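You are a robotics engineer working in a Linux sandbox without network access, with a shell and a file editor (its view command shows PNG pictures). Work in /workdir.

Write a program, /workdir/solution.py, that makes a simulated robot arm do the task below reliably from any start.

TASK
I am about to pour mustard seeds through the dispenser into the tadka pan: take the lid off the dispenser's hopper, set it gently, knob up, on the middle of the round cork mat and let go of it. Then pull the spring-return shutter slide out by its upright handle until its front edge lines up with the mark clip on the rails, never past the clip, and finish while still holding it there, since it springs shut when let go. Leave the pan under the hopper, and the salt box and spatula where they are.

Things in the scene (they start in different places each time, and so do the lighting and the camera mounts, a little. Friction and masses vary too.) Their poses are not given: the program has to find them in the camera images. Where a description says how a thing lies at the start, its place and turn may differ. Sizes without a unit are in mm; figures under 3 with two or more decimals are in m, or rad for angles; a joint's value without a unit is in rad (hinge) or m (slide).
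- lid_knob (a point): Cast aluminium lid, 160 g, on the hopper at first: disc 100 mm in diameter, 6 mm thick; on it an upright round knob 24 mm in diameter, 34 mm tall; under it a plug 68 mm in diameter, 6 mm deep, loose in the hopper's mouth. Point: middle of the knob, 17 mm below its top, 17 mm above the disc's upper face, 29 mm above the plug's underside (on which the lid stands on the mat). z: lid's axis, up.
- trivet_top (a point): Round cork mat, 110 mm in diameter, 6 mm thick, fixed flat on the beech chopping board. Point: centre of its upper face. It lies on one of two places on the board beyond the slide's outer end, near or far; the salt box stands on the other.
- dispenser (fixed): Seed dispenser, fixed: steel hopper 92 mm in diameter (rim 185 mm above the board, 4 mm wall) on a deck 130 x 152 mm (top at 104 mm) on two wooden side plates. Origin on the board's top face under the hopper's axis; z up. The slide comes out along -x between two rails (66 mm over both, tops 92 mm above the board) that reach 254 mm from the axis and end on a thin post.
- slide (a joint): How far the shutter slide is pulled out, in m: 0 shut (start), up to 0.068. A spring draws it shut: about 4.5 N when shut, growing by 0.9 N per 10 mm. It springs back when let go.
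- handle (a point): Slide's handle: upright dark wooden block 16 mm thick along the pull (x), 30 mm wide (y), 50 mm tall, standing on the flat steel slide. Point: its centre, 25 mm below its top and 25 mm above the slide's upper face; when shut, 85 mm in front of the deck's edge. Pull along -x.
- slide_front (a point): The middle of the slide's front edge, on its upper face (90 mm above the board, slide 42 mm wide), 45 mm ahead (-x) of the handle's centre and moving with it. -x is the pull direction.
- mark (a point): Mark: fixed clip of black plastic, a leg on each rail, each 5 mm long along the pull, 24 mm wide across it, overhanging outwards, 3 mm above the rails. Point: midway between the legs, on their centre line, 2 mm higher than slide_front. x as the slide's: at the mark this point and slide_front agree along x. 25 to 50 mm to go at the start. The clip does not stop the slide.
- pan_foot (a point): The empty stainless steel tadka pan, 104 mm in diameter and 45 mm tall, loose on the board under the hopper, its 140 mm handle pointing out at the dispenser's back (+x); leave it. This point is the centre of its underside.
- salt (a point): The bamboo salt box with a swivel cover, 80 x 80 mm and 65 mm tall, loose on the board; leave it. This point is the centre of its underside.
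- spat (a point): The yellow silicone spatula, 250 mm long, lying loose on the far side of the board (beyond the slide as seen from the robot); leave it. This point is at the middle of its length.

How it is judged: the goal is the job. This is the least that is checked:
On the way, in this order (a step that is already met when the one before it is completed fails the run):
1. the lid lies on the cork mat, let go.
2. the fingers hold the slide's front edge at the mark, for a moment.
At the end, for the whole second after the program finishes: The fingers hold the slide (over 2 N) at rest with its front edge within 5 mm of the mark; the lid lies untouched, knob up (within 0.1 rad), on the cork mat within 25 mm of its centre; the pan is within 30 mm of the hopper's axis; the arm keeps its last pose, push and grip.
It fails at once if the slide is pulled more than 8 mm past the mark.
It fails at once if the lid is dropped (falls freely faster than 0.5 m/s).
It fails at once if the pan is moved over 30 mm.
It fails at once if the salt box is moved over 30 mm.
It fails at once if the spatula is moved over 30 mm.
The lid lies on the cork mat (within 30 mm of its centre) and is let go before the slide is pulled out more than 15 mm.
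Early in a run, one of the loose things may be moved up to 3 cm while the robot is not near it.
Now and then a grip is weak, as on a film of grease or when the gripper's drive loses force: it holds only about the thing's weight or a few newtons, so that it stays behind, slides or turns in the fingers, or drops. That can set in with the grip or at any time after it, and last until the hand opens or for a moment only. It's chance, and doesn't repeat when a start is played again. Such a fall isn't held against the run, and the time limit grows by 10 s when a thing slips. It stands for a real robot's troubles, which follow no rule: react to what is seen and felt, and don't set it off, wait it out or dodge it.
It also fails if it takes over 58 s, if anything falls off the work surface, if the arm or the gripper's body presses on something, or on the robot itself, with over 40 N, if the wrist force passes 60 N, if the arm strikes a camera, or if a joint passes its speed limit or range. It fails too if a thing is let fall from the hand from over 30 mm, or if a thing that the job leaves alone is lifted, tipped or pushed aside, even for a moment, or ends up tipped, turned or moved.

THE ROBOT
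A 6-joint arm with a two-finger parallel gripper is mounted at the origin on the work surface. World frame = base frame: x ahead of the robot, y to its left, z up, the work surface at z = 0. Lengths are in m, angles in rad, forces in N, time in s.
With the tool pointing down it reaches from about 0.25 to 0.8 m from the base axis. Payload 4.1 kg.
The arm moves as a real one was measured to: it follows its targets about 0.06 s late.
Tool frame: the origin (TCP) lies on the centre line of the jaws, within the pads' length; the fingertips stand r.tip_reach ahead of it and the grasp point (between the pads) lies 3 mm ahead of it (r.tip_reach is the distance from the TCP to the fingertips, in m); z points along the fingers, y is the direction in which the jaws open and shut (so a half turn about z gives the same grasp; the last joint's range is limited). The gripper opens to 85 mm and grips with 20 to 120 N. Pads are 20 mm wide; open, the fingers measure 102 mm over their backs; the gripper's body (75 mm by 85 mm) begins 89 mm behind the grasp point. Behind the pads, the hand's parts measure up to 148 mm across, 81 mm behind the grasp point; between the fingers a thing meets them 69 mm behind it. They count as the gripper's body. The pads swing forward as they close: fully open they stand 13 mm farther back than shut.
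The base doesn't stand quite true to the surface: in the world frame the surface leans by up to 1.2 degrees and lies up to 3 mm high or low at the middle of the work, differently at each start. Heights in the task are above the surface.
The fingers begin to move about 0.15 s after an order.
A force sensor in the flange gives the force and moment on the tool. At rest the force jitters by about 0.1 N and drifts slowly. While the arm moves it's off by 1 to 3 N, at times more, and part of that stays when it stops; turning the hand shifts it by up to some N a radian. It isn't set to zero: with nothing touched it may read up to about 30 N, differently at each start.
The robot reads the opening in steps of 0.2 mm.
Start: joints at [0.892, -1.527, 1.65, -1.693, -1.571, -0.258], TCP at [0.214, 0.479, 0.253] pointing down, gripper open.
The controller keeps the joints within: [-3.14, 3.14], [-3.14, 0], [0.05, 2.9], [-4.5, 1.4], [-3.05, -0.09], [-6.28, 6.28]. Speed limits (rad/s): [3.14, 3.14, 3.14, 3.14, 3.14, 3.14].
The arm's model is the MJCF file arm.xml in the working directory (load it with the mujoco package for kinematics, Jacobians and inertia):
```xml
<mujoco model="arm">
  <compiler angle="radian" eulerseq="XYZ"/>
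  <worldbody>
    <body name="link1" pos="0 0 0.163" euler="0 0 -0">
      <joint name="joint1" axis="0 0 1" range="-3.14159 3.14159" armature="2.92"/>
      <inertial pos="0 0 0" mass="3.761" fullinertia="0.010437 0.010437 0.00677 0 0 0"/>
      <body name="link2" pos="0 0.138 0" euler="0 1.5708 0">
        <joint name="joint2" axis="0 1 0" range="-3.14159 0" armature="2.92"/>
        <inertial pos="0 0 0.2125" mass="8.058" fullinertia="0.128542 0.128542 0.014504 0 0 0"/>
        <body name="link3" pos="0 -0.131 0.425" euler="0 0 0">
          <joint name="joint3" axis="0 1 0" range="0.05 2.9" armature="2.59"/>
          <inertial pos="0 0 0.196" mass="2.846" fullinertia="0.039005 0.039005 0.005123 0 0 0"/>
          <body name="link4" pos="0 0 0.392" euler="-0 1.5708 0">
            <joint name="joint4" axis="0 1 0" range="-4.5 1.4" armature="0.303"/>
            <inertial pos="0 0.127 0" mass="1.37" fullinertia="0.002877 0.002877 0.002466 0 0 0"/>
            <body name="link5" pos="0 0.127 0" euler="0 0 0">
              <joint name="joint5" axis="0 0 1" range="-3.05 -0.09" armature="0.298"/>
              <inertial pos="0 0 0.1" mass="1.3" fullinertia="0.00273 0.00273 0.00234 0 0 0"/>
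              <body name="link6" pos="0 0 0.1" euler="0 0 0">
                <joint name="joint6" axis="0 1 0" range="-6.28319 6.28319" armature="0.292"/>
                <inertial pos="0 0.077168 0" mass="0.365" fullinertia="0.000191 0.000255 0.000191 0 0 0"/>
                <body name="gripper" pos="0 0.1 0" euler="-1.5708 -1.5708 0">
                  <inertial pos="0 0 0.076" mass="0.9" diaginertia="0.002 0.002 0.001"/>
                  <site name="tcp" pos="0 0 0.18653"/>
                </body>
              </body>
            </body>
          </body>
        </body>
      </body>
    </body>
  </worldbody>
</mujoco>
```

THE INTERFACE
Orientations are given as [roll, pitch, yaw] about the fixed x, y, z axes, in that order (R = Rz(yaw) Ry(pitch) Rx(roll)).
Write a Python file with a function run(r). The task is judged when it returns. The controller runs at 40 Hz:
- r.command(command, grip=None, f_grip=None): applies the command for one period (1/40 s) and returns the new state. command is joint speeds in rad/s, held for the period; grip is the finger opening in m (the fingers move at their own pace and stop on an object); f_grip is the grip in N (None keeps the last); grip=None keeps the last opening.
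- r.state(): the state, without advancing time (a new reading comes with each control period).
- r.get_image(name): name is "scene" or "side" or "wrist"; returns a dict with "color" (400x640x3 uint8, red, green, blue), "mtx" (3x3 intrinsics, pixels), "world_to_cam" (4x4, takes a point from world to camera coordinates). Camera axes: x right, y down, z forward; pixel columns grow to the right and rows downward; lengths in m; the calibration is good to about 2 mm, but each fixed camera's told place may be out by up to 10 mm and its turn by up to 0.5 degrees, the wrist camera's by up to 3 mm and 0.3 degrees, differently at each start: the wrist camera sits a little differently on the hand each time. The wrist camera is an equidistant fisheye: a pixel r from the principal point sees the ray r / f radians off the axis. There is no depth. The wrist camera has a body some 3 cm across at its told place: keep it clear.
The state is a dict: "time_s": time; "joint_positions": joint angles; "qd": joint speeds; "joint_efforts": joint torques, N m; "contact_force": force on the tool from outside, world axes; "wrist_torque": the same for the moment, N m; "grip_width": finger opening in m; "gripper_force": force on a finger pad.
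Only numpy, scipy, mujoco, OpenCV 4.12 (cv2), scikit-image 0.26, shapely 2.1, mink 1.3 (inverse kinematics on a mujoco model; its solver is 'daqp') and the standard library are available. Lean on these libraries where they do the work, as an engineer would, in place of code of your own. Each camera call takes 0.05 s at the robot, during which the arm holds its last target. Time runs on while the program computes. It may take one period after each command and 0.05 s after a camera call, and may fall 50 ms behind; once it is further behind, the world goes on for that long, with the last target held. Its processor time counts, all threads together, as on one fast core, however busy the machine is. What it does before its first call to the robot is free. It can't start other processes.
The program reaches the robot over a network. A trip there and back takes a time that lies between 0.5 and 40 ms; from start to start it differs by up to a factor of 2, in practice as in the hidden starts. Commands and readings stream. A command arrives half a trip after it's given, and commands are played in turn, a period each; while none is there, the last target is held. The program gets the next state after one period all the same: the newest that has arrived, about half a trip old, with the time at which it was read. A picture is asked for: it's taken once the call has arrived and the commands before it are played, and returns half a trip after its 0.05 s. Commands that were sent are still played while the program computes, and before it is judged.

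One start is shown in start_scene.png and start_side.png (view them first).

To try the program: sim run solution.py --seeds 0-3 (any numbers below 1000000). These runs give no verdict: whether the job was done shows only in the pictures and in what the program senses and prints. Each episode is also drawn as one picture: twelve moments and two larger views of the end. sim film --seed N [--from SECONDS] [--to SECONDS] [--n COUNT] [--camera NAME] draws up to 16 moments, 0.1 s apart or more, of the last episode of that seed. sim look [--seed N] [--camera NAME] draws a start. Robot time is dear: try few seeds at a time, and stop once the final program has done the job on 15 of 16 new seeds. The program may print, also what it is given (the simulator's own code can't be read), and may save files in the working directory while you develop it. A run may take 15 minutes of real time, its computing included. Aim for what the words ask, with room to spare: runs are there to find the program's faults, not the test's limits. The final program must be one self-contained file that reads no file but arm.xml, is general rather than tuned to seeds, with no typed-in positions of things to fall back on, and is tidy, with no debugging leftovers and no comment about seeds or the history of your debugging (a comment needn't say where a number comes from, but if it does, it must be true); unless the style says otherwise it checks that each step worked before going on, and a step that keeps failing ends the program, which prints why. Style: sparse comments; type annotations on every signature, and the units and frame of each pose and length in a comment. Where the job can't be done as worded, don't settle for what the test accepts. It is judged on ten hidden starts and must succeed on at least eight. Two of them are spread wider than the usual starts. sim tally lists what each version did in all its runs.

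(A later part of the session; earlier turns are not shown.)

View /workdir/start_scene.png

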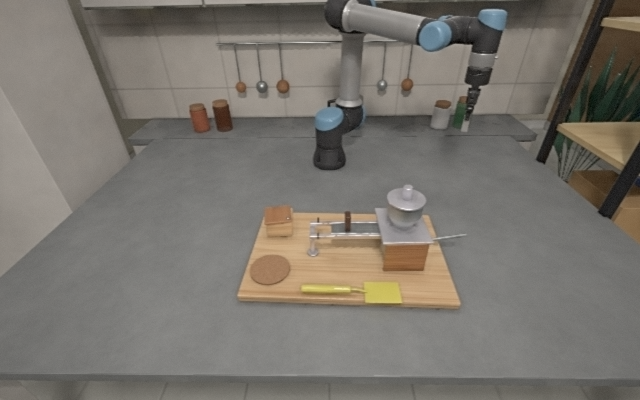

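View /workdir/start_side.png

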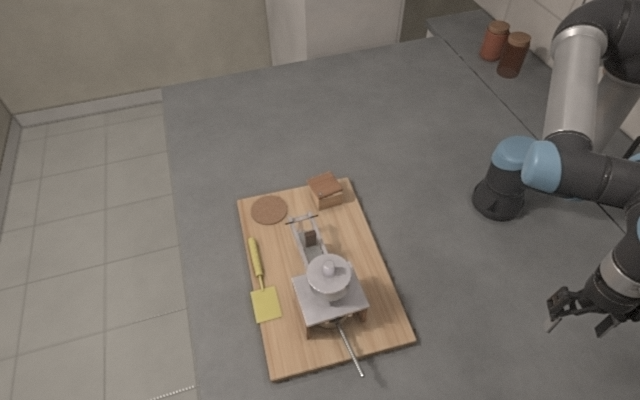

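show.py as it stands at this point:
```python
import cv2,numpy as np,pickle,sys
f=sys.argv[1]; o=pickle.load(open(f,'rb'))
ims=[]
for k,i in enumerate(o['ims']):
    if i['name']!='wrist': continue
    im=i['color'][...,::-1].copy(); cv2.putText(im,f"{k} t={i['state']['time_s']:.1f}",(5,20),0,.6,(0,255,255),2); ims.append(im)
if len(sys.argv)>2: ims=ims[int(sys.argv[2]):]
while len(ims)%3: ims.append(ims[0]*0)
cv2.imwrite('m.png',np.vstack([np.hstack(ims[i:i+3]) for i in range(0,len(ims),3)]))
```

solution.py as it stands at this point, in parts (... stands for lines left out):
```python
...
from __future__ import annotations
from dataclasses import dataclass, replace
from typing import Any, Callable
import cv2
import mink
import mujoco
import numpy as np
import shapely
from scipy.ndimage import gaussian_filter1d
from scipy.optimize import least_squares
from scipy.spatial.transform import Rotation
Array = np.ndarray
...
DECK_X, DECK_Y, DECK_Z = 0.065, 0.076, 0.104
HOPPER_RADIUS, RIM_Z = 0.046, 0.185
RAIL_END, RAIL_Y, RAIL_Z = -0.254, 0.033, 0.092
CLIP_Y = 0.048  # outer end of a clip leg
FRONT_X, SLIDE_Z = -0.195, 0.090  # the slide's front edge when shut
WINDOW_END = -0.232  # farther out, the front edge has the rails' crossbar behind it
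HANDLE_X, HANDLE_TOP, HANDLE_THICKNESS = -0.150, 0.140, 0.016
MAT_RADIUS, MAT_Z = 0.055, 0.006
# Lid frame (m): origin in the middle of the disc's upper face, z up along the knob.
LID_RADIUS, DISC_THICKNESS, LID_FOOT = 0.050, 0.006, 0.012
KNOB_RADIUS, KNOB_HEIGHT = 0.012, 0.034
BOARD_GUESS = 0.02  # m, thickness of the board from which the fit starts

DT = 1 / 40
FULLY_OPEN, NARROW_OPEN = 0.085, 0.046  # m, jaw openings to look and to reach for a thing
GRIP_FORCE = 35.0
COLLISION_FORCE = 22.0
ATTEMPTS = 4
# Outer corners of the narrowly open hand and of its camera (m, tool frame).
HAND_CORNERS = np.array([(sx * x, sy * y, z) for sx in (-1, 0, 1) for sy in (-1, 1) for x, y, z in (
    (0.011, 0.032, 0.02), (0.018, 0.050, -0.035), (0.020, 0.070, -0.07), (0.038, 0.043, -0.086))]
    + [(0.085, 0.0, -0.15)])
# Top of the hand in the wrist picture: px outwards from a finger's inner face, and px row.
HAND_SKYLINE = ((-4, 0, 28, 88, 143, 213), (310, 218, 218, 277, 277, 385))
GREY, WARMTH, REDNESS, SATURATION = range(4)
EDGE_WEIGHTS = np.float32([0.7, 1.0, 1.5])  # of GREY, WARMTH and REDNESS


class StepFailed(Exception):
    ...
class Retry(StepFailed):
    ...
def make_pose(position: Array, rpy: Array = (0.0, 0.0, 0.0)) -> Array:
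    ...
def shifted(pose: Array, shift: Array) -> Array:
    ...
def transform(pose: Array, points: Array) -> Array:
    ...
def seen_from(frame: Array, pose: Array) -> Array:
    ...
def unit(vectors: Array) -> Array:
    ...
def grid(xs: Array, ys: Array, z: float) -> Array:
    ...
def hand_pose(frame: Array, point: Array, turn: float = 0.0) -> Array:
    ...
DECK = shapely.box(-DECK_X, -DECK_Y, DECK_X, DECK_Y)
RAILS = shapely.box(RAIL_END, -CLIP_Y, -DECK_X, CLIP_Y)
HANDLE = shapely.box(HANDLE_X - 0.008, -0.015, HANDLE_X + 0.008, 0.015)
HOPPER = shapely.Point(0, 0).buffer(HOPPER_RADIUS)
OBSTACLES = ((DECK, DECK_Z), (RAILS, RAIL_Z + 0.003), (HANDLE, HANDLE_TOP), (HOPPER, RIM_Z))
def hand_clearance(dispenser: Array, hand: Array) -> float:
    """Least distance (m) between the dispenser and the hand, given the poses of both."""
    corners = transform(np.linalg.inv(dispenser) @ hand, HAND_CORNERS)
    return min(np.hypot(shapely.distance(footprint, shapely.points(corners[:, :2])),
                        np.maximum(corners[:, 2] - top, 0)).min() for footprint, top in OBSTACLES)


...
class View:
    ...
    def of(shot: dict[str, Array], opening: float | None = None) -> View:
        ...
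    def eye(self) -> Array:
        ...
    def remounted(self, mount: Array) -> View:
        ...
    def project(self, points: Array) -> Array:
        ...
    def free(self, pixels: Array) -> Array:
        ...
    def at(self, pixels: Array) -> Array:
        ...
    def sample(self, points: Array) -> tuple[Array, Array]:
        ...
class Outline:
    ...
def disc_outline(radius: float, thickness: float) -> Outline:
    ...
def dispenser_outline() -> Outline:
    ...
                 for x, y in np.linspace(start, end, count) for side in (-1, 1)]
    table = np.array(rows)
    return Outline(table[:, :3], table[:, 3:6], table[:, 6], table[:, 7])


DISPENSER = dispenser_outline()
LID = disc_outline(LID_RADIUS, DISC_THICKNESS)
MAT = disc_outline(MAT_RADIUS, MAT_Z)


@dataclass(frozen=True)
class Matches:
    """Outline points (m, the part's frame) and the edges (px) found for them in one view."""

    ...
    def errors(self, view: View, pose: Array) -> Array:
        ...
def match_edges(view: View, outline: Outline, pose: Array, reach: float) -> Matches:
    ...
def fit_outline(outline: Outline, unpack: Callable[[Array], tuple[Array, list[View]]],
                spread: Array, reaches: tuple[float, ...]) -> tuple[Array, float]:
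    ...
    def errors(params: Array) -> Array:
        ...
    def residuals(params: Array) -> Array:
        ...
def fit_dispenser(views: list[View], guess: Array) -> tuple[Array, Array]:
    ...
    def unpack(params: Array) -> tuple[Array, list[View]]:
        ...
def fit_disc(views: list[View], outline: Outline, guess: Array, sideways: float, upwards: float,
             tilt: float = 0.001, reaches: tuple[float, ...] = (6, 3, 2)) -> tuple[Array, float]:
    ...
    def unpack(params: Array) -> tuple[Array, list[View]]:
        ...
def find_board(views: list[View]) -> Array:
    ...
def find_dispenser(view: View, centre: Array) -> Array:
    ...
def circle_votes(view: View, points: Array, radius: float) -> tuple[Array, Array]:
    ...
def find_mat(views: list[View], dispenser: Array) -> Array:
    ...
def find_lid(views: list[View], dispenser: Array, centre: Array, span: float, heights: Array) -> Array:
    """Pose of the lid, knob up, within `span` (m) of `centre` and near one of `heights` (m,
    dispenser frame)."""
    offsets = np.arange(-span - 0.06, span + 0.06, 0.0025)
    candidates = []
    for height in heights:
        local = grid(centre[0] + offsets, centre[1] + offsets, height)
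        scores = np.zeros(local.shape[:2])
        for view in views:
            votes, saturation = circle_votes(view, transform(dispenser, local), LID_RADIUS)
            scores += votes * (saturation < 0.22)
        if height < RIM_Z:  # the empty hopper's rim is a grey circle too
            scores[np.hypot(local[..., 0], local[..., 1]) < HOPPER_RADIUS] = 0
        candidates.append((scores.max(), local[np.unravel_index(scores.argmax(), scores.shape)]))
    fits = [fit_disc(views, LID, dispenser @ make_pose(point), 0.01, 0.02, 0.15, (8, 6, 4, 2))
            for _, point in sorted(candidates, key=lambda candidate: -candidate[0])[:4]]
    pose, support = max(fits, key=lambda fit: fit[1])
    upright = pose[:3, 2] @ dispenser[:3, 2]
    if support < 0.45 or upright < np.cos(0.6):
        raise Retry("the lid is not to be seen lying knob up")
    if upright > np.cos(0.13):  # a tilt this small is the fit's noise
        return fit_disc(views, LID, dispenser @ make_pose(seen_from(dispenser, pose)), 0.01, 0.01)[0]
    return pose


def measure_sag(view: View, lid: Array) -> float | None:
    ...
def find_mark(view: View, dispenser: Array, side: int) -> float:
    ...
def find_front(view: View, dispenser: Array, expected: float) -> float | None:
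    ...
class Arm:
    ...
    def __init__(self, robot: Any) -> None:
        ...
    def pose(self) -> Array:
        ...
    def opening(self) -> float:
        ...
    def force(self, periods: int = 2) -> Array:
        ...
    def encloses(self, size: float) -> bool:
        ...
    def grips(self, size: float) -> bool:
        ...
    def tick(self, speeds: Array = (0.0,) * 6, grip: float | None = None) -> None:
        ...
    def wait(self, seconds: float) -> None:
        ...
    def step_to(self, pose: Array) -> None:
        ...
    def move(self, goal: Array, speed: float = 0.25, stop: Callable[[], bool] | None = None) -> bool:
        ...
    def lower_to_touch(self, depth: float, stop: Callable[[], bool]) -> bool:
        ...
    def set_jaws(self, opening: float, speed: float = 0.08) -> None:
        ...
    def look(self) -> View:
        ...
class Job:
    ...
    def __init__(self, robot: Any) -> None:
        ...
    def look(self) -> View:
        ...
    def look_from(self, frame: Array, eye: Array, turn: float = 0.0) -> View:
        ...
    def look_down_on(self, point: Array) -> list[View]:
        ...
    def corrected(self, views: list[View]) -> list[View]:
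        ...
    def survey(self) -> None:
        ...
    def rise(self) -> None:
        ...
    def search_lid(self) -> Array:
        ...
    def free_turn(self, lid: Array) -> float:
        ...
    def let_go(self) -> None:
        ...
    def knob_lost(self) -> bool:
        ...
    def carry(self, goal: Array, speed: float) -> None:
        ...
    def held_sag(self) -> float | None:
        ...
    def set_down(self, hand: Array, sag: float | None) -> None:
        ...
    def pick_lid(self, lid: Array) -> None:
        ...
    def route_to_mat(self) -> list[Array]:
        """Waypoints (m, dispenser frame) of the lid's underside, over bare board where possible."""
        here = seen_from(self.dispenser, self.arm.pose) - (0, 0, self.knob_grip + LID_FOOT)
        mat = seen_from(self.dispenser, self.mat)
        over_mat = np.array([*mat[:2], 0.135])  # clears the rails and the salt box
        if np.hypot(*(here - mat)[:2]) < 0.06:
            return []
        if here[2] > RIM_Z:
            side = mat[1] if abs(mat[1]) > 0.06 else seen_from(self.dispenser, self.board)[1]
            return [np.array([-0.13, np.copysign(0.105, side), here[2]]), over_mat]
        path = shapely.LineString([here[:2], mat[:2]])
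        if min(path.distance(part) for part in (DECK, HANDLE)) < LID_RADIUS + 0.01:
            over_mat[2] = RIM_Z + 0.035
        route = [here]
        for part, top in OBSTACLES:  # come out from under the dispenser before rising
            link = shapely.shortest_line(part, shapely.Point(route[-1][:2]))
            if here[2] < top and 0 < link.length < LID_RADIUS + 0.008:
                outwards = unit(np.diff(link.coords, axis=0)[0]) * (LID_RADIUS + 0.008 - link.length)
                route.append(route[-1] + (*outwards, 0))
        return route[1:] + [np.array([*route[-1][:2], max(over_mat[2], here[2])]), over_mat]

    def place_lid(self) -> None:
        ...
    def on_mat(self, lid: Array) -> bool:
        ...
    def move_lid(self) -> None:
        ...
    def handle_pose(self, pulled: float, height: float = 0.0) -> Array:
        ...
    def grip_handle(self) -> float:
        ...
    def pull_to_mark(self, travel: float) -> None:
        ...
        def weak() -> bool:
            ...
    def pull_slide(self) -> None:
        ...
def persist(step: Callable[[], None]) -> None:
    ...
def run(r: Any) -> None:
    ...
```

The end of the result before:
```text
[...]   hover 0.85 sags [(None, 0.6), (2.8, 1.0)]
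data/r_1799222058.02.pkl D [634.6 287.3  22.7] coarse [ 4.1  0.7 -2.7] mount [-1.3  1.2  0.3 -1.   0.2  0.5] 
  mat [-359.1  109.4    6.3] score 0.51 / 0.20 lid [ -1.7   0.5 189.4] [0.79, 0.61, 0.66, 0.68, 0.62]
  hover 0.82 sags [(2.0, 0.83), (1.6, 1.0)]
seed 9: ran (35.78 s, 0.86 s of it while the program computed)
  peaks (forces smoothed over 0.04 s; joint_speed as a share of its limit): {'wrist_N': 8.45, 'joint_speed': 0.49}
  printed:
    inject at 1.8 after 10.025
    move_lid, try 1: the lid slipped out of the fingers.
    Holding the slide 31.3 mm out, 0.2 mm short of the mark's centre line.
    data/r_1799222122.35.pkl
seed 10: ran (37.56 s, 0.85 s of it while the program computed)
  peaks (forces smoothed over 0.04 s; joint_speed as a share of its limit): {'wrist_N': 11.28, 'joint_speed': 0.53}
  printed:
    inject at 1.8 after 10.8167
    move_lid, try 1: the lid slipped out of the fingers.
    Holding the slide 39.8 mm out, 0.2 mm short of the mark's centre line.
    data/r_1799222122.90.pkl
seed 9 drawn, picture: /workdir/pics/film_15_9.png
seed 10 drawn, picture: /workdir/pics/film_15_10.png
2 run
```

```bash
cd /workdir; sim film --seed 9 --from 11.6 --to 24 --n 16 --camera side; python show.py data/r_1799222122.90.pkl 6
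```

View /workdir/m.png

```text
picture: /workdir/pics/part_0_9.png
```

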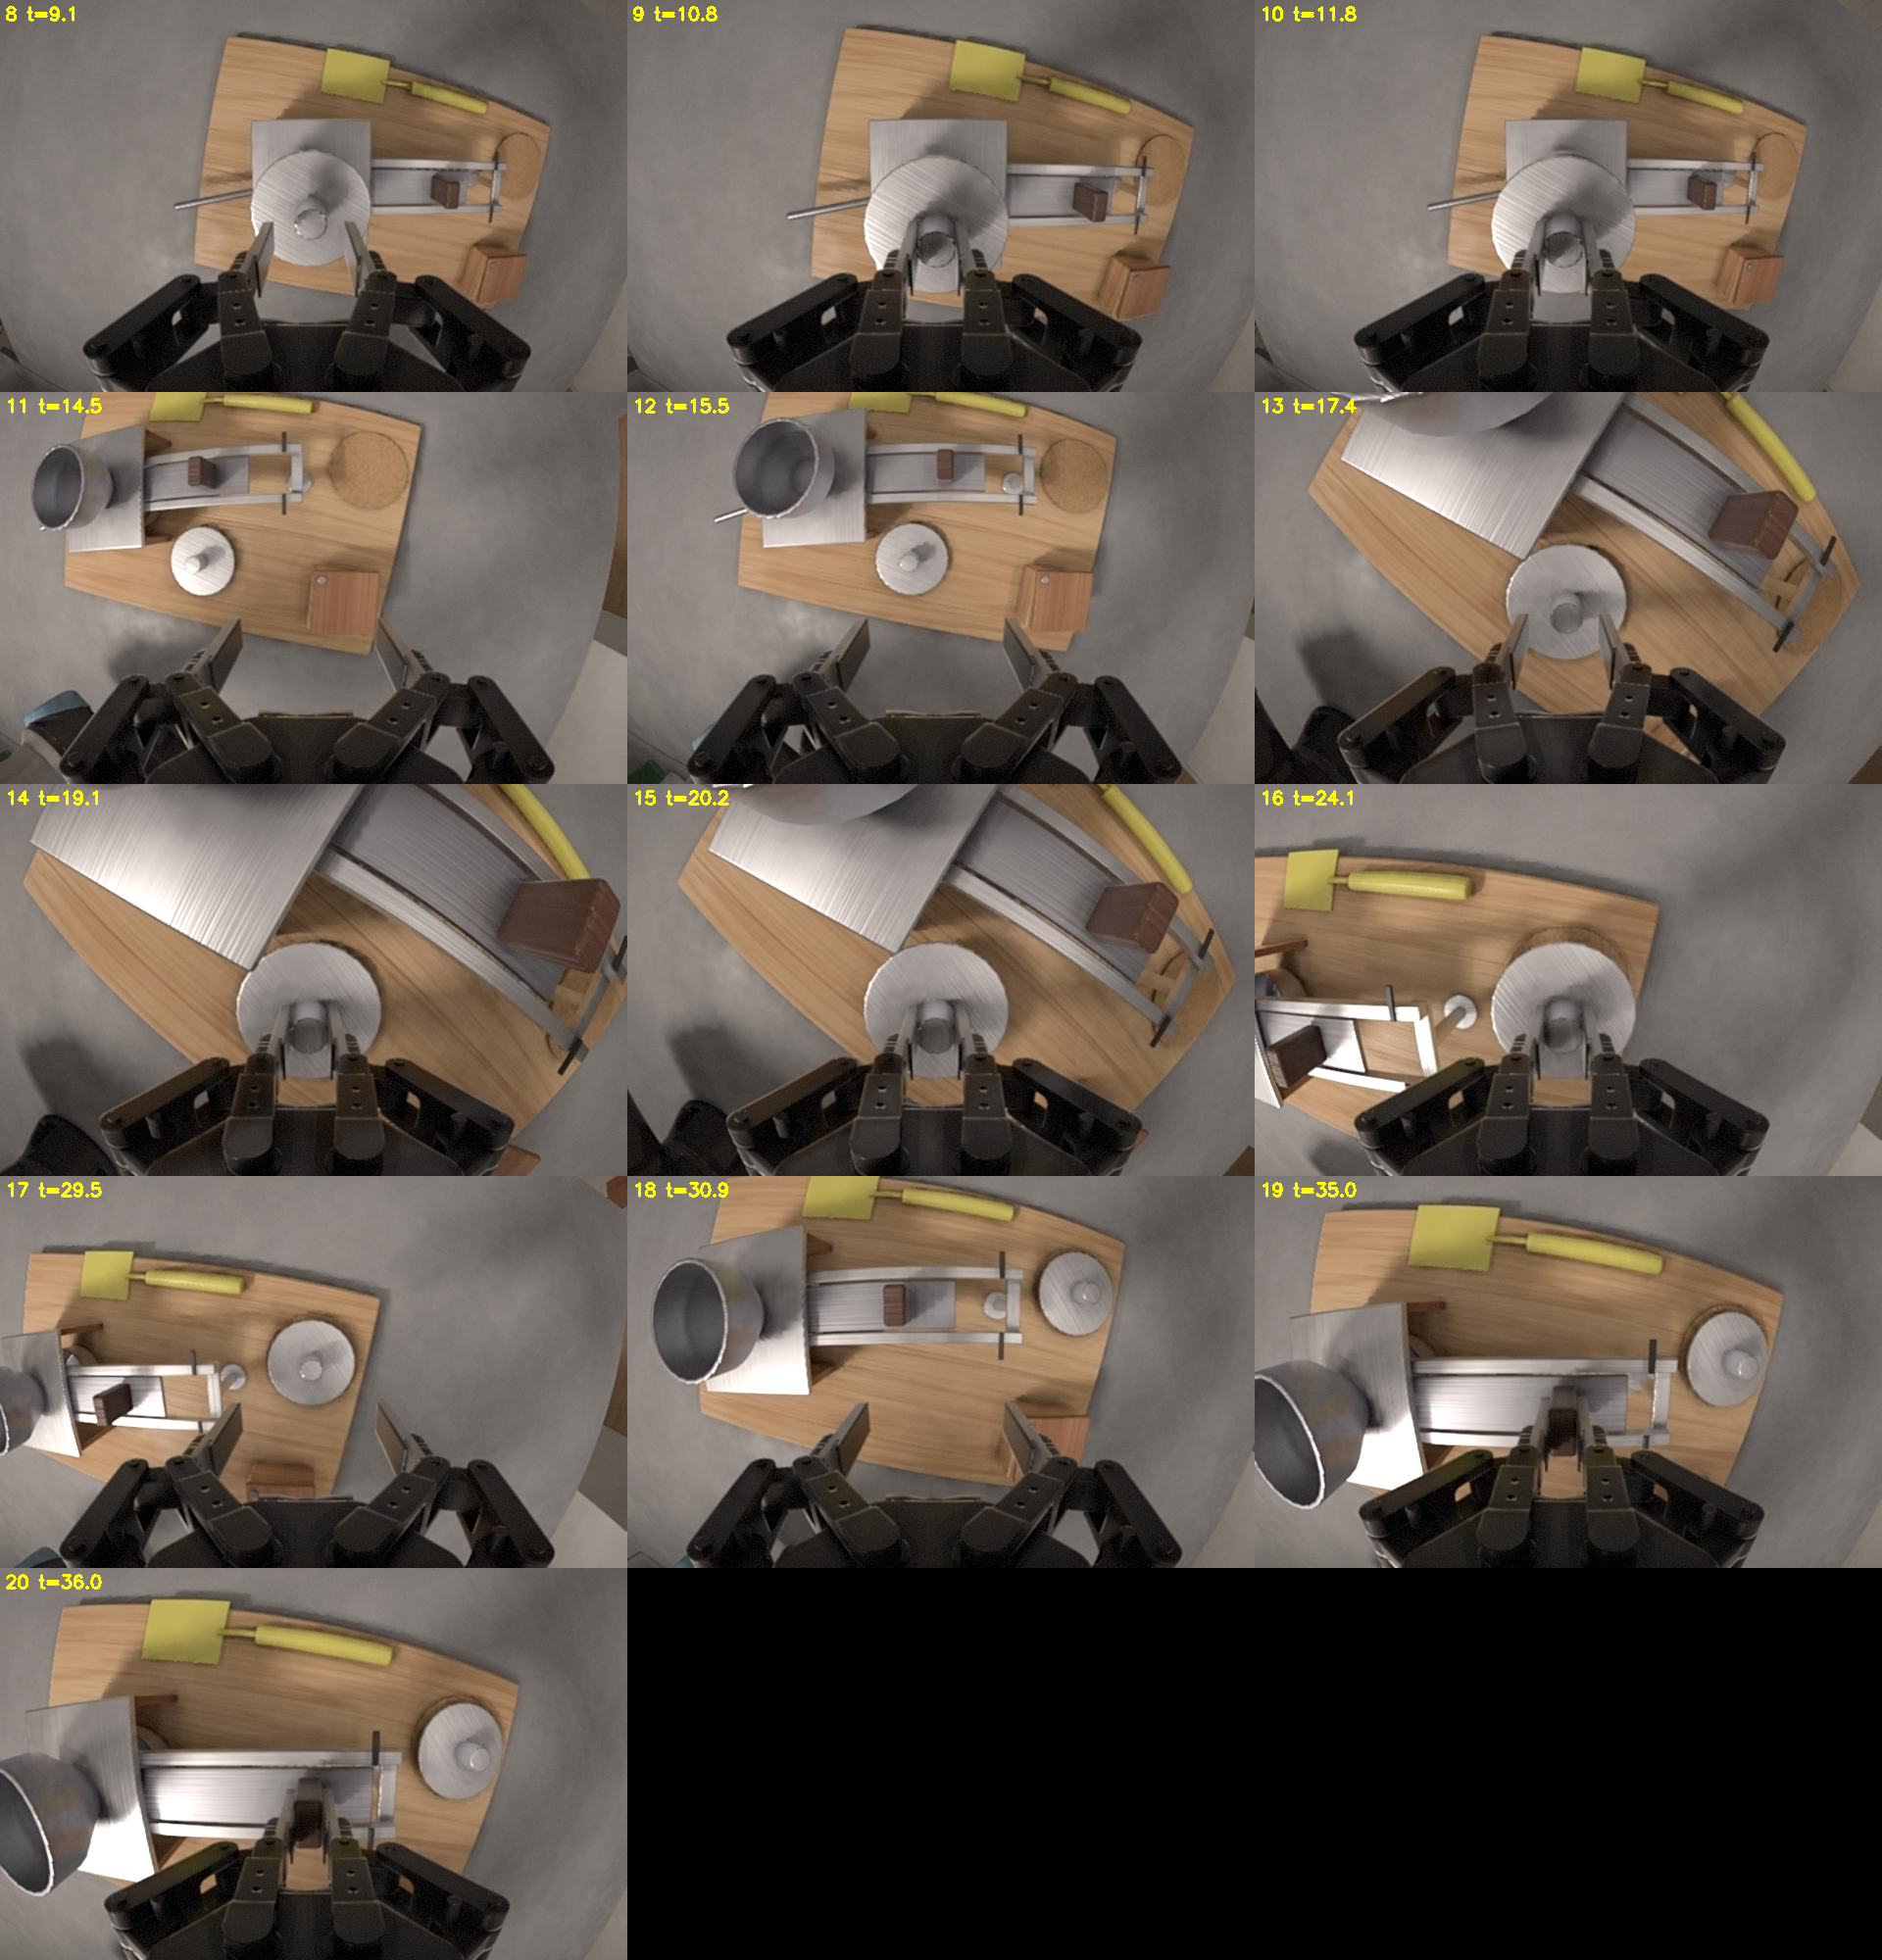

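```bash
cd /workdir; python - <<'E'
s=open('solution.py').read()
def between(a,b,new):
    global s
    i=s.index(a); j=s.index(b,i); s=s[:i]+new+s[j:]
between('# Outer corners','# Top of the hand','''# Cross-sections of the narrowly open hand and its camera: x from, x to, half y, z (m, tool frame).
HAND_SECTIONS = ((-0.011, 0.011, 0.032, 0.02), (-0.018, 0.018, 0.050, -0.035),
                 (-0.020, 0.020, 0.070, -0.07), (-0.038, 0.038, 0.043, -0.086),
                 (0.05, 0.085, 0.016, -0.15))
''')
between('    corners = transform(np.linalg.inv(dispenser) @ hand','\n\n# ------','''    gaps = []
    for x0, x1, y, z in HAND_SECTIONS:
        corners = transform(np.linalg.inv(dispenser) @ hand, [(x0, -y, z), (x1, -y, z), (x1, y, z), (x0, y, z)])
        gaps += [np.hypot(footprint.distance(shapely.Polygon(corners[:, :2])), max(corners[:, 2].min() - top, 0))
                 for footprint, top in OBSTACLES]
    return min(gaps)
''')
open('solution.py','w').write(s)
E
for p in "45 11" "51 12" "92 13" "20 14"; do set -- $p; (cat solution.py rec.py inj.py; echo "DELAYS=[$1]") > dev.py; sim run dev.py --seeds $2; done
```

```text
seed 11: ran (16.46 s, 0.74 s of it while the program computed)
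  peaks (forces smoothed over 0.04 s; joint_speed as a share of its limit): {'wrist_N': 3.16, 'joint_speed': 0.53}
  printed:
    inject at 1.125 after 11.05
    move_lid, try 1: the lid slipped out of the fingers.
    Stopped: the hand cannot reach the lid's knob so close to the dispenser.
    data/r_1799222160.79.pkl
seed 11 drawn, picture: /workdir/pics/film_16_11.png
1 run
seed 12: ran (36.39 s, 0.94 s of it while the program computed)
  peaks (forces smoothed over 0.04 s; joint_speed as a share of its limit): {'wrist_N': 12.0, 'joint_speed': 0.53}
  printed:
    inject at 1.2750000000000001 after 11.4917
    move_lid, try 1: the lid slipped out of the fingers.
    Holding the slide 49.0 mm out, 0.2 mm short of the mark's centre line.
    data/r_1799222182.98.pkl
seed 12 drawn, picture: /workdir/pics/film_17_12.png
1 run
seed 13: ran (39.03 s, 3.3 s of it while the program computed)
  peaks (forces smoothed over 0.04 s; joint_speed as a share of its limit): {'wrist_N': 3.62, 'joint_speed': 0.52}
  printed:
    inject at 2.3000000000000003 after 10.85
    move_lid, try 1: the lid slipped out of the fingers.
    move_lid, try 2: the lid is not to be seen lying knob up.
    move_lid, try 3: the lid is not to be seen lying knob up.
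    move_lid, try 4: the lid is not to be seen lying knob up.
    Stopped: move_lid failed 4 times.
    data/r_1799222213.92.pkl
seed 13 drawn, picture: /workdir/pics/film_18_13.png
1 run
seed 14: ran (33.96 s, 0.87 s of it while the program computed)
  peaks (forces smoothed over 0.04 s; joint_speed as a share of its limit): {'wrist_N': 8.54, 'joint_speed': 0.53}
  printed:
    inject at 0.5 after 10.8417
    move_lid, try 1: the lid slipped out of the fingers.
    Holding the slide 33.7 mm out, 0.3 mm short of the mark's centre line.
    data/r_1799222238.98.pkl
seed 14 drawn, picture: /workdir/pics/film_19_14.png
1 run
```

```bash
cd /workdir; python - <<'E'
import cv2,numpy as np,pickle
rows=[]
for f,ks in (('data/r_1799222160.79.pkl',(10,11,12)),('data/r_1799222182.98.pkl',(11,12,13)),('data/r_1799222213.92.pkl',(11,12,13))):
    o=pickle.load(open(f,'rb')); rows.append(np.hstack([o['ims'][k]['color'][...,::-1] for k in ks]))
cv2.imwrite('m.png',np.vstack(rows))
E
sim film --seed 13 --from 12.9 --to 14.4 --n 12 --camera scene
```

View /workdir/m.png

```text
picture: /workdir/pics/part_1_13.png
```

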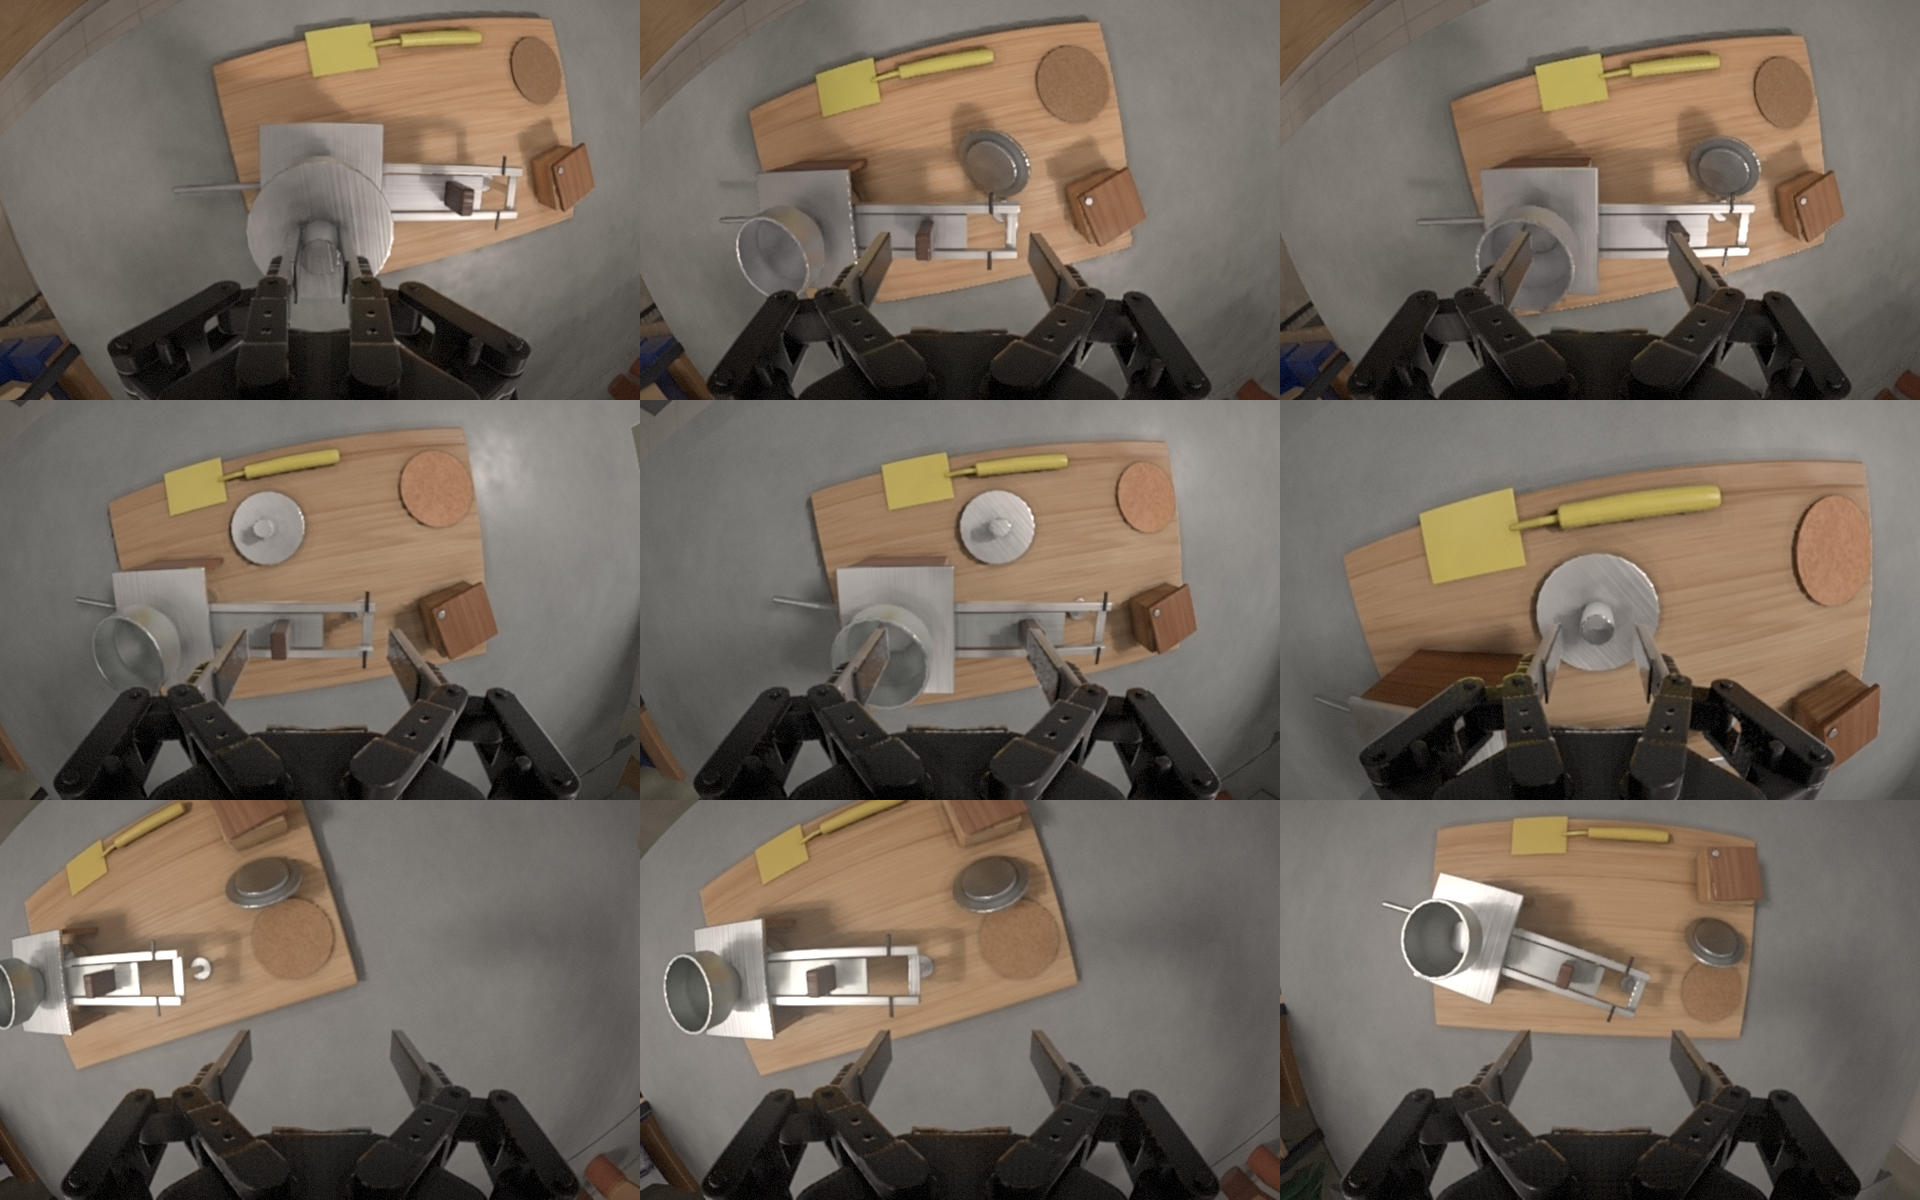

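```bash
cd /workdir; cat > t5.py <<'E'
from solution import *
import pickle,sys
np.set_printoptions(precision=1,suppress=True,linewidth=160)
PLUG=disc_outline(0.034,0.0)
for f,ks in (('data/r_1799222160.79.pkl',(11,12)),('data/r_1799222182.98.pkl',(11,12)),('data/r_1799222213.92.pkl',(11,12)),('data/r_1799222122.90.pkl',(11,12)),('data/r_1799222122.35.pkl',(11,12)),('data/r_1799222238.98.pkl',(10,11)),('data/r_1799222057.10.pkl',(6,7)),('data/r_1799222058.02.pkl',(6,7))):
    o=pickle.load(open(f,'rb')); I=o['ims']; V=[View.of(i,i['state']['grip_width'] if i['name']=='wrist' else None) for i in I]
    c=find_board(V[1:3]); D=find_dispenser(V[3],c); D,mt=fit_dispenser(V[3:8],D); views=[V[k].remounted(mt) for k in ks]
    centre=transform(np.linalg.inv(D),(views[0].eye+views[1].eye)/2)+(0,.01,0); span=.09
    offsets = np.arange(-span - 0.06, span + 0.06, 0.0025); candidates=[]
    for height in np.arange(-0.015, 0.21, 0.016):
        local = grid(centre[0] + offsets, centre[1] + offsets, height)
        scores = np.zeros(local.shape[:2])
        for view in views:
            votes, saturation = circle_votes(view, transform(D, local), LID_RADIUS)
            scores += votes * (saturation < 0.22)
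        if height < RIM_Z: scores[np.hypot(local[..., 0], local[..., 1]) < HOPPER_RADIUS] = 0
        candidates.append((scores.max(), local[np.unravel_index(scores.argmax(), scores.shape)]))
    print(f)
    for sc,p in sorted(candidates, key=lambda c: -c[0])[:4]:
        P,s=fit_disc(views, LID, D @ make_pose(p), 0.01, 0.02, 0.15, (8, 6, 4, 2))
        Q,s2=fit_disc(views, PLUG, P@make_pose((0,0,.006)),0.001,0.002,0.05,(3,2))
        print('  %.2f'%sc,p*1000,seen_from(D,P)*1000,'tilt %.2f sup %.2f plug %.2f'%(np.arccos(P[:3,2]@D[:3,2]),s,s2))
E
python t5.py
```

```text
data/r_1799222160.79.pkl
  0.75 [-227.7  -68.2   49. ] [-231.1  -66.4   37.2] tilt 0.21 sup 0.43 plug 0.51
  0.69 [-232.7  -63.2   33. ] [-234.2  -63.3   28.4] tilt 0.28 sup 0.45 plug 0.58
  0.68 [-235.2  -60.7   17. ] [-226.9  -64.2   27. ] tilt 0.04 sup 0.41 plug 0.39
  0.65 [-235.2  -60.7    1. ] [-227.3  -64.    25.1] tilt 0.05 sup 0.42 plug 0.40
data/r_1799222182.98.pkl
  1.83 [-123.9 -117.3   17. ] [-121.9 -115.7   11.6] tilt 0.14 sup 0.93 plug 0.06
  1.74 [-121.4 -117.3    1. ] [-121.5 -117.3   11.1] tilt 0.11 sup 0.97 plug 0.07
  1.72 [-121.4 -114.8   33. ] [-121.5 -117.3   11.3] tilt 0.11 sup 0.97 plug 0.08
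  1.35 [-118.9 -117.3  -15. ] [-121.5 -117.3   11. ] tilt 0.11 sup 0.97 plug 0.07
data/r_1799222213.92.pkl
  0.36 [-343.1  -98.4   33. ] [-341.  -103.8   31.2] tilt 0.46 sup 0.51 plug 0.38
  0.36 [-345.6 -100.9   17. ] [-341.6 -114.6   19.2] tilt 0.64 sup 0.59 plug 0.38
  0.36 [-345.6 -105.9    1. ] [-341.2 -117.9   15.6] tilt 0.70 sup 0.65 plug 0.40
  0.36 [-225.6   -0.9  113. ] [-207.4   -0.2   88.7] tilt 0.13 sup 0.34 plug 0.33
data/r_1799222122.90.pkl
  1.72 [-107.9  109.3   17. ] [-105.4  109.4    8.7] tilt 0.08 sup 0.90 plug 0.16
  1.71 [-110.4  106.8   33. ] [-105.1  109.3    9.8] tilt 0.04 sup 0.94 plug 0.15
  1.50 [-102.9  111.8    1. ] [-105.3  109.4    8.6] tilt 0.08 sup 0.90 plug 0.15
  1.34 [-112.9  104.3   49. ] [-105.2  109.4    9.7] tilt 0.05 sup 0.93 plug 0.15
data/r_1799222122.35.pkl
  1.48 [-115.3  110.7   33. ] [-109.   105.8   11. ] tilt 0.11 sup 0.90 plug 0.20
  1.45 [-110.3  108.2   17. ] [-109.   105.8   10.8] tilt 0.11 sup 0.91 plug 0.19
  1.33 [-105.3  105.7    1. ] [-109.   105.8   10.7] tilt 0.11 sup 0.91 plug 0.19
  1.17 [-117.8  108.2   49. ] [-109.   105.8   11.1] tilt 0.11 sup 0.90 plug 0.19
data/r_1799222238.98.pkl
  0.67 [ -0.6  -4.  193. ] [  0.8  -1.9 188.8] tilt 0.05 sup 0.80 plug 0.06
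  0.45 [ -8.1  -6.5 209. ] [ -2.   -6.3 202.3] tilt 0.17 sup 0.39 plug 0.01
  0.41 [-90.6 -26.5  97. ] [-91.2 -26.6  99.8] tilt 0.10 sup 0.34 plug 0.05
  0.41 [31.9 36.  49. ] [32.3 35.  46.8] tilt 0.08 sup 0.29 plug 0.06
data/r_1799222057.10.pkl
  0.95 [  1.6  -1.5 193. ] [  0.2   0.1 189.7] tilt 0.08 sup 0.79 plug 0.00
  0.70 [  1.6  -4.  209. ] [ -0.3  -3.1 211.6] tilt 0.33 sup 0.33 plug 0.08
  0.43 [-18.4  43.5  49. ] [-16.7  46.7  54.3] tilt 0.29 sup 0.35 plug 0.15
  0.41 [ 9.1 48.5 17. ] [ 6.7 52.5  8.2] tilt 0.05 sup 0.22 plug 0.10
data/r_1799222058.02.pkl
  0.73 [ -1.2   2.4 193. ] [ -2.2   0.6 189.5] tilt 0.03 sup 0.66 plug 0.04
  0.57 [ -3.7  -5.1 209. ] [  0.6  -3.6 210.7] tilt 0.38 sup 0.38 plug 0.04
  0.40 [31.3 37.4 81. ] [26.  37.2 91.4] tilt 0.26 sup 0.32 plug 0.10
  0.39 [31.3 34.9 65. ] [26.2 37.1 91. ] tilt 0.26 sup 0.33 plug 0.11
```

```bash
cd /workdir; python - <<'E'
s=open('solution.py').read()
def rep(a,b):
    global s
    assert s.count(a)==1,(s.count(a),a); s=s.replace(a,b)
rep('''    if support < 0.45 or upright < np.cos(0.6):
''','''    plug = fit_disc(views, PLUG, pose @ make_pose((0, 0, DISC_THICKNESS)), 0.001, 0.002, 0.05, (3, 2))[1]
    if support < 0.45 or upright < np.cos(0.55) or plug > 0.55 * support:
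''')
rep("np.cos(0.13)","np.cos(0.17)")
rep('''MAT = disc_outline''','''PLUG = disc_outline(PLUG_RADIUS, 0.0)  # shows when the lid lies upside down
MAT = disc_outline''')
rep("KNOB_RADIUS, KNOB_HEIGHT = 0.012, 0.034","KNOB_RADIUS, KNOB_HEIGHT, PLUG_RADIUS = 0.012, 0.034, 0.034")
rep('''            side = mat[1] if abs(mat[1]) > 0.06 else seen_from(self.dispenser, self.board)[1]
            return [np.array([-0.13, np.copysign(0.105, side), here[2]]), over_mat]
''','''            side = np.sign(mat[1] if abs(mat[1]) > 0.06 else seen_from(self.dispenser, self.board)[1])
            route = [np.array([-0.13, side * 0.105, here[2]]), over_mat]
            if shapely.LineString(route).distance(RAILS) < LID_RADIUS - 0.01:
                route.insert(1, np.array([RAIL_END - 0.04, side * 0.09, over_mat[2]]))
            return route
''')
open('solution.py','w').write(s)
E
cat > inj2.py <<'E'

_cmd=_Rec.command
def _inject(s,c,grip=None,f_grip=None):
    st=s.r.state()
    if not hasattr(s,'n'): s.n=None; s.m=None
    moving=st['gripper_force']>20 and np.abs(c).max()>0.01
    if s.n is None and moving: s.n=0
    if s.m is None and moving and st['grip_width']<0.017: s.m=0
    if s.n is not None:
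        s.n+=1
        if s.n==14: grip=0.026
        if s.n==17: grip=0.01
    if s.m is not None:
        s.m+=1
        if s.m==58: grip=0.04
    return _cmd(s,c,grip,f_grip)
_Rec.command=_inject
E
cat solution.py rec.py inj2.py > dev.py; sim run dev.py --seeds 13; cat solution.py rec.py > dev.py;  sim run dev.py --seeds 15-22
```

```text
seed 13: ran (41.08 s, 1.02 s of it while the program computed)
  peaks (forces smoothed over 0.04 s; joint_speed as a share of its limit): {'wrist_N': 9.44, 'joint_speed': 0.52}
  printed:
    move_lid, try 1: the lid slipped out of the fingers.
    pull_slide, try 1: the grip on the handle gave way.
    Holding the slide 27.9 mm out, 0.3 mm short of the mark's centre line.
    data/r_1799222313.29.pkl
seed 13 drawn, picture: /workdir/pics/film_20_13.png
1 run
seed 15: ran (27.55 s, 0.71 s of it while the program computed)
  peaks (forces smoothed over 0.04 s; joint_speed as a share of its limit): {'wrist_N': 9.65, 'joint_speed': 0.52}
  printed:
    Holding the slide 39.8 mm out, 0.3 mm short of the mark's centre line.
    data/r_1799222334.32.pkl
seed 16: ran (28.83 s, 0.69 s of it while the program computed)
  peaks (forces smoothed over 0.04 s; joint_speed as a share of its limit): {'wrist_N': 9.24, 'joint_speed': 0.51}
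  printed:
    Holding the slide 48.6 mm out, 0.3 mm short of the mark's centre line.
    data/r_1799222335.72.pkl
seed 17: ran (27.87 s, 0.69 s of it while the program computed)
  peaks (forces smoothed over 0.04 s; joint_speed as a share of its limit): {'wrist_N': 9.47, 'joint_speed': 0.49}
  printed:
    Holding the slide 34.6 mm out, 0.2 mm short of the mark's centre line.
    data/r_1799222333.60.pkl
seed 18: ran (28.56 s, 0.68 s of it while the program computed)
  peaks (forces smoothed over 0.04 s; joint_speed as a share of its limit): {'wrist_N': 9.85, 'joint_speed': 0.48}
  printed:
    Holding the slide 40.7 mm out, 0.2 mm short of the mark's centre line.
    data/r_1799222334.34.pkl
seed 19: ran (28.42 s, 0.72 s of it while the program computed)
  peaks (forces smoothed over 0.04 s; joint_speed as a share of its limit): {'wrist_N': 9.7, 'joint_speed': 0.49}
  printed:
    Holding the slide 27.7 mm out, 0.4 mm short of the mark's centre line.
    data/r_1799222352.51.pkl
seed 20: ran (38.88 s, 0.91 s of it while the program computed)
  peaks (forces smoothed over 0.04 s; joint_speed as a share of its limit): {'wrist_N': 9.41, 'joint_speed': 0.52}
  printed:
    move_lid, try 1: the lid slid in the fingers.
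    Holding the slide 44.1 mm out, 0.2 mm short of the mark's centre line.
    data/r_1799222358.57.pkl
seed 21: ran (28.59 s, 0.7 s of it while the program computed)
  peaks (forces smoothed over 0.04 s; joint_speed as a share of its limit): {'wrist_N': 8.43, 'joint_speed': 0.49}
  printed:
    Holding the slide 40.5 mm out, 0.2 mm short of the mark's centre line.
    data/r_1799222355.21.pkl
seed 22: ran (28.77 s, 0.7 s of it while the program computed)
  peaks (forces smoothed over 0.04 s; joint_speed as a share of its limit): {'wrist_N': 13.32, 'joint_speed': 0.58}
  printed:
    Holding the slide 49.3 mm out, 0.1 mm short of the mark's centre line.
    data/r_1799222355.24.pkl
seed 15 drawn, picture: /workdir/pics/film_28_15.png
seed 16 drawn, picture: /workdir/pics/film_28_16.png
seed 17 drawn, picture: /workdir/pics/film_28_17.png
seed 18 drawn, picture: /workdir/pics/film_28_18.png
seed 19 drawn, picture: /workdir/pics/film_28_19.png
seed 20 drawn, picture: /workdir/pics/film_28_20.png
seed 21 drawn, picture: /workdir/pics/film_28_21.png
seed 22 drawn, picture: /workdir/pics/film_28_22.png
8 run
```

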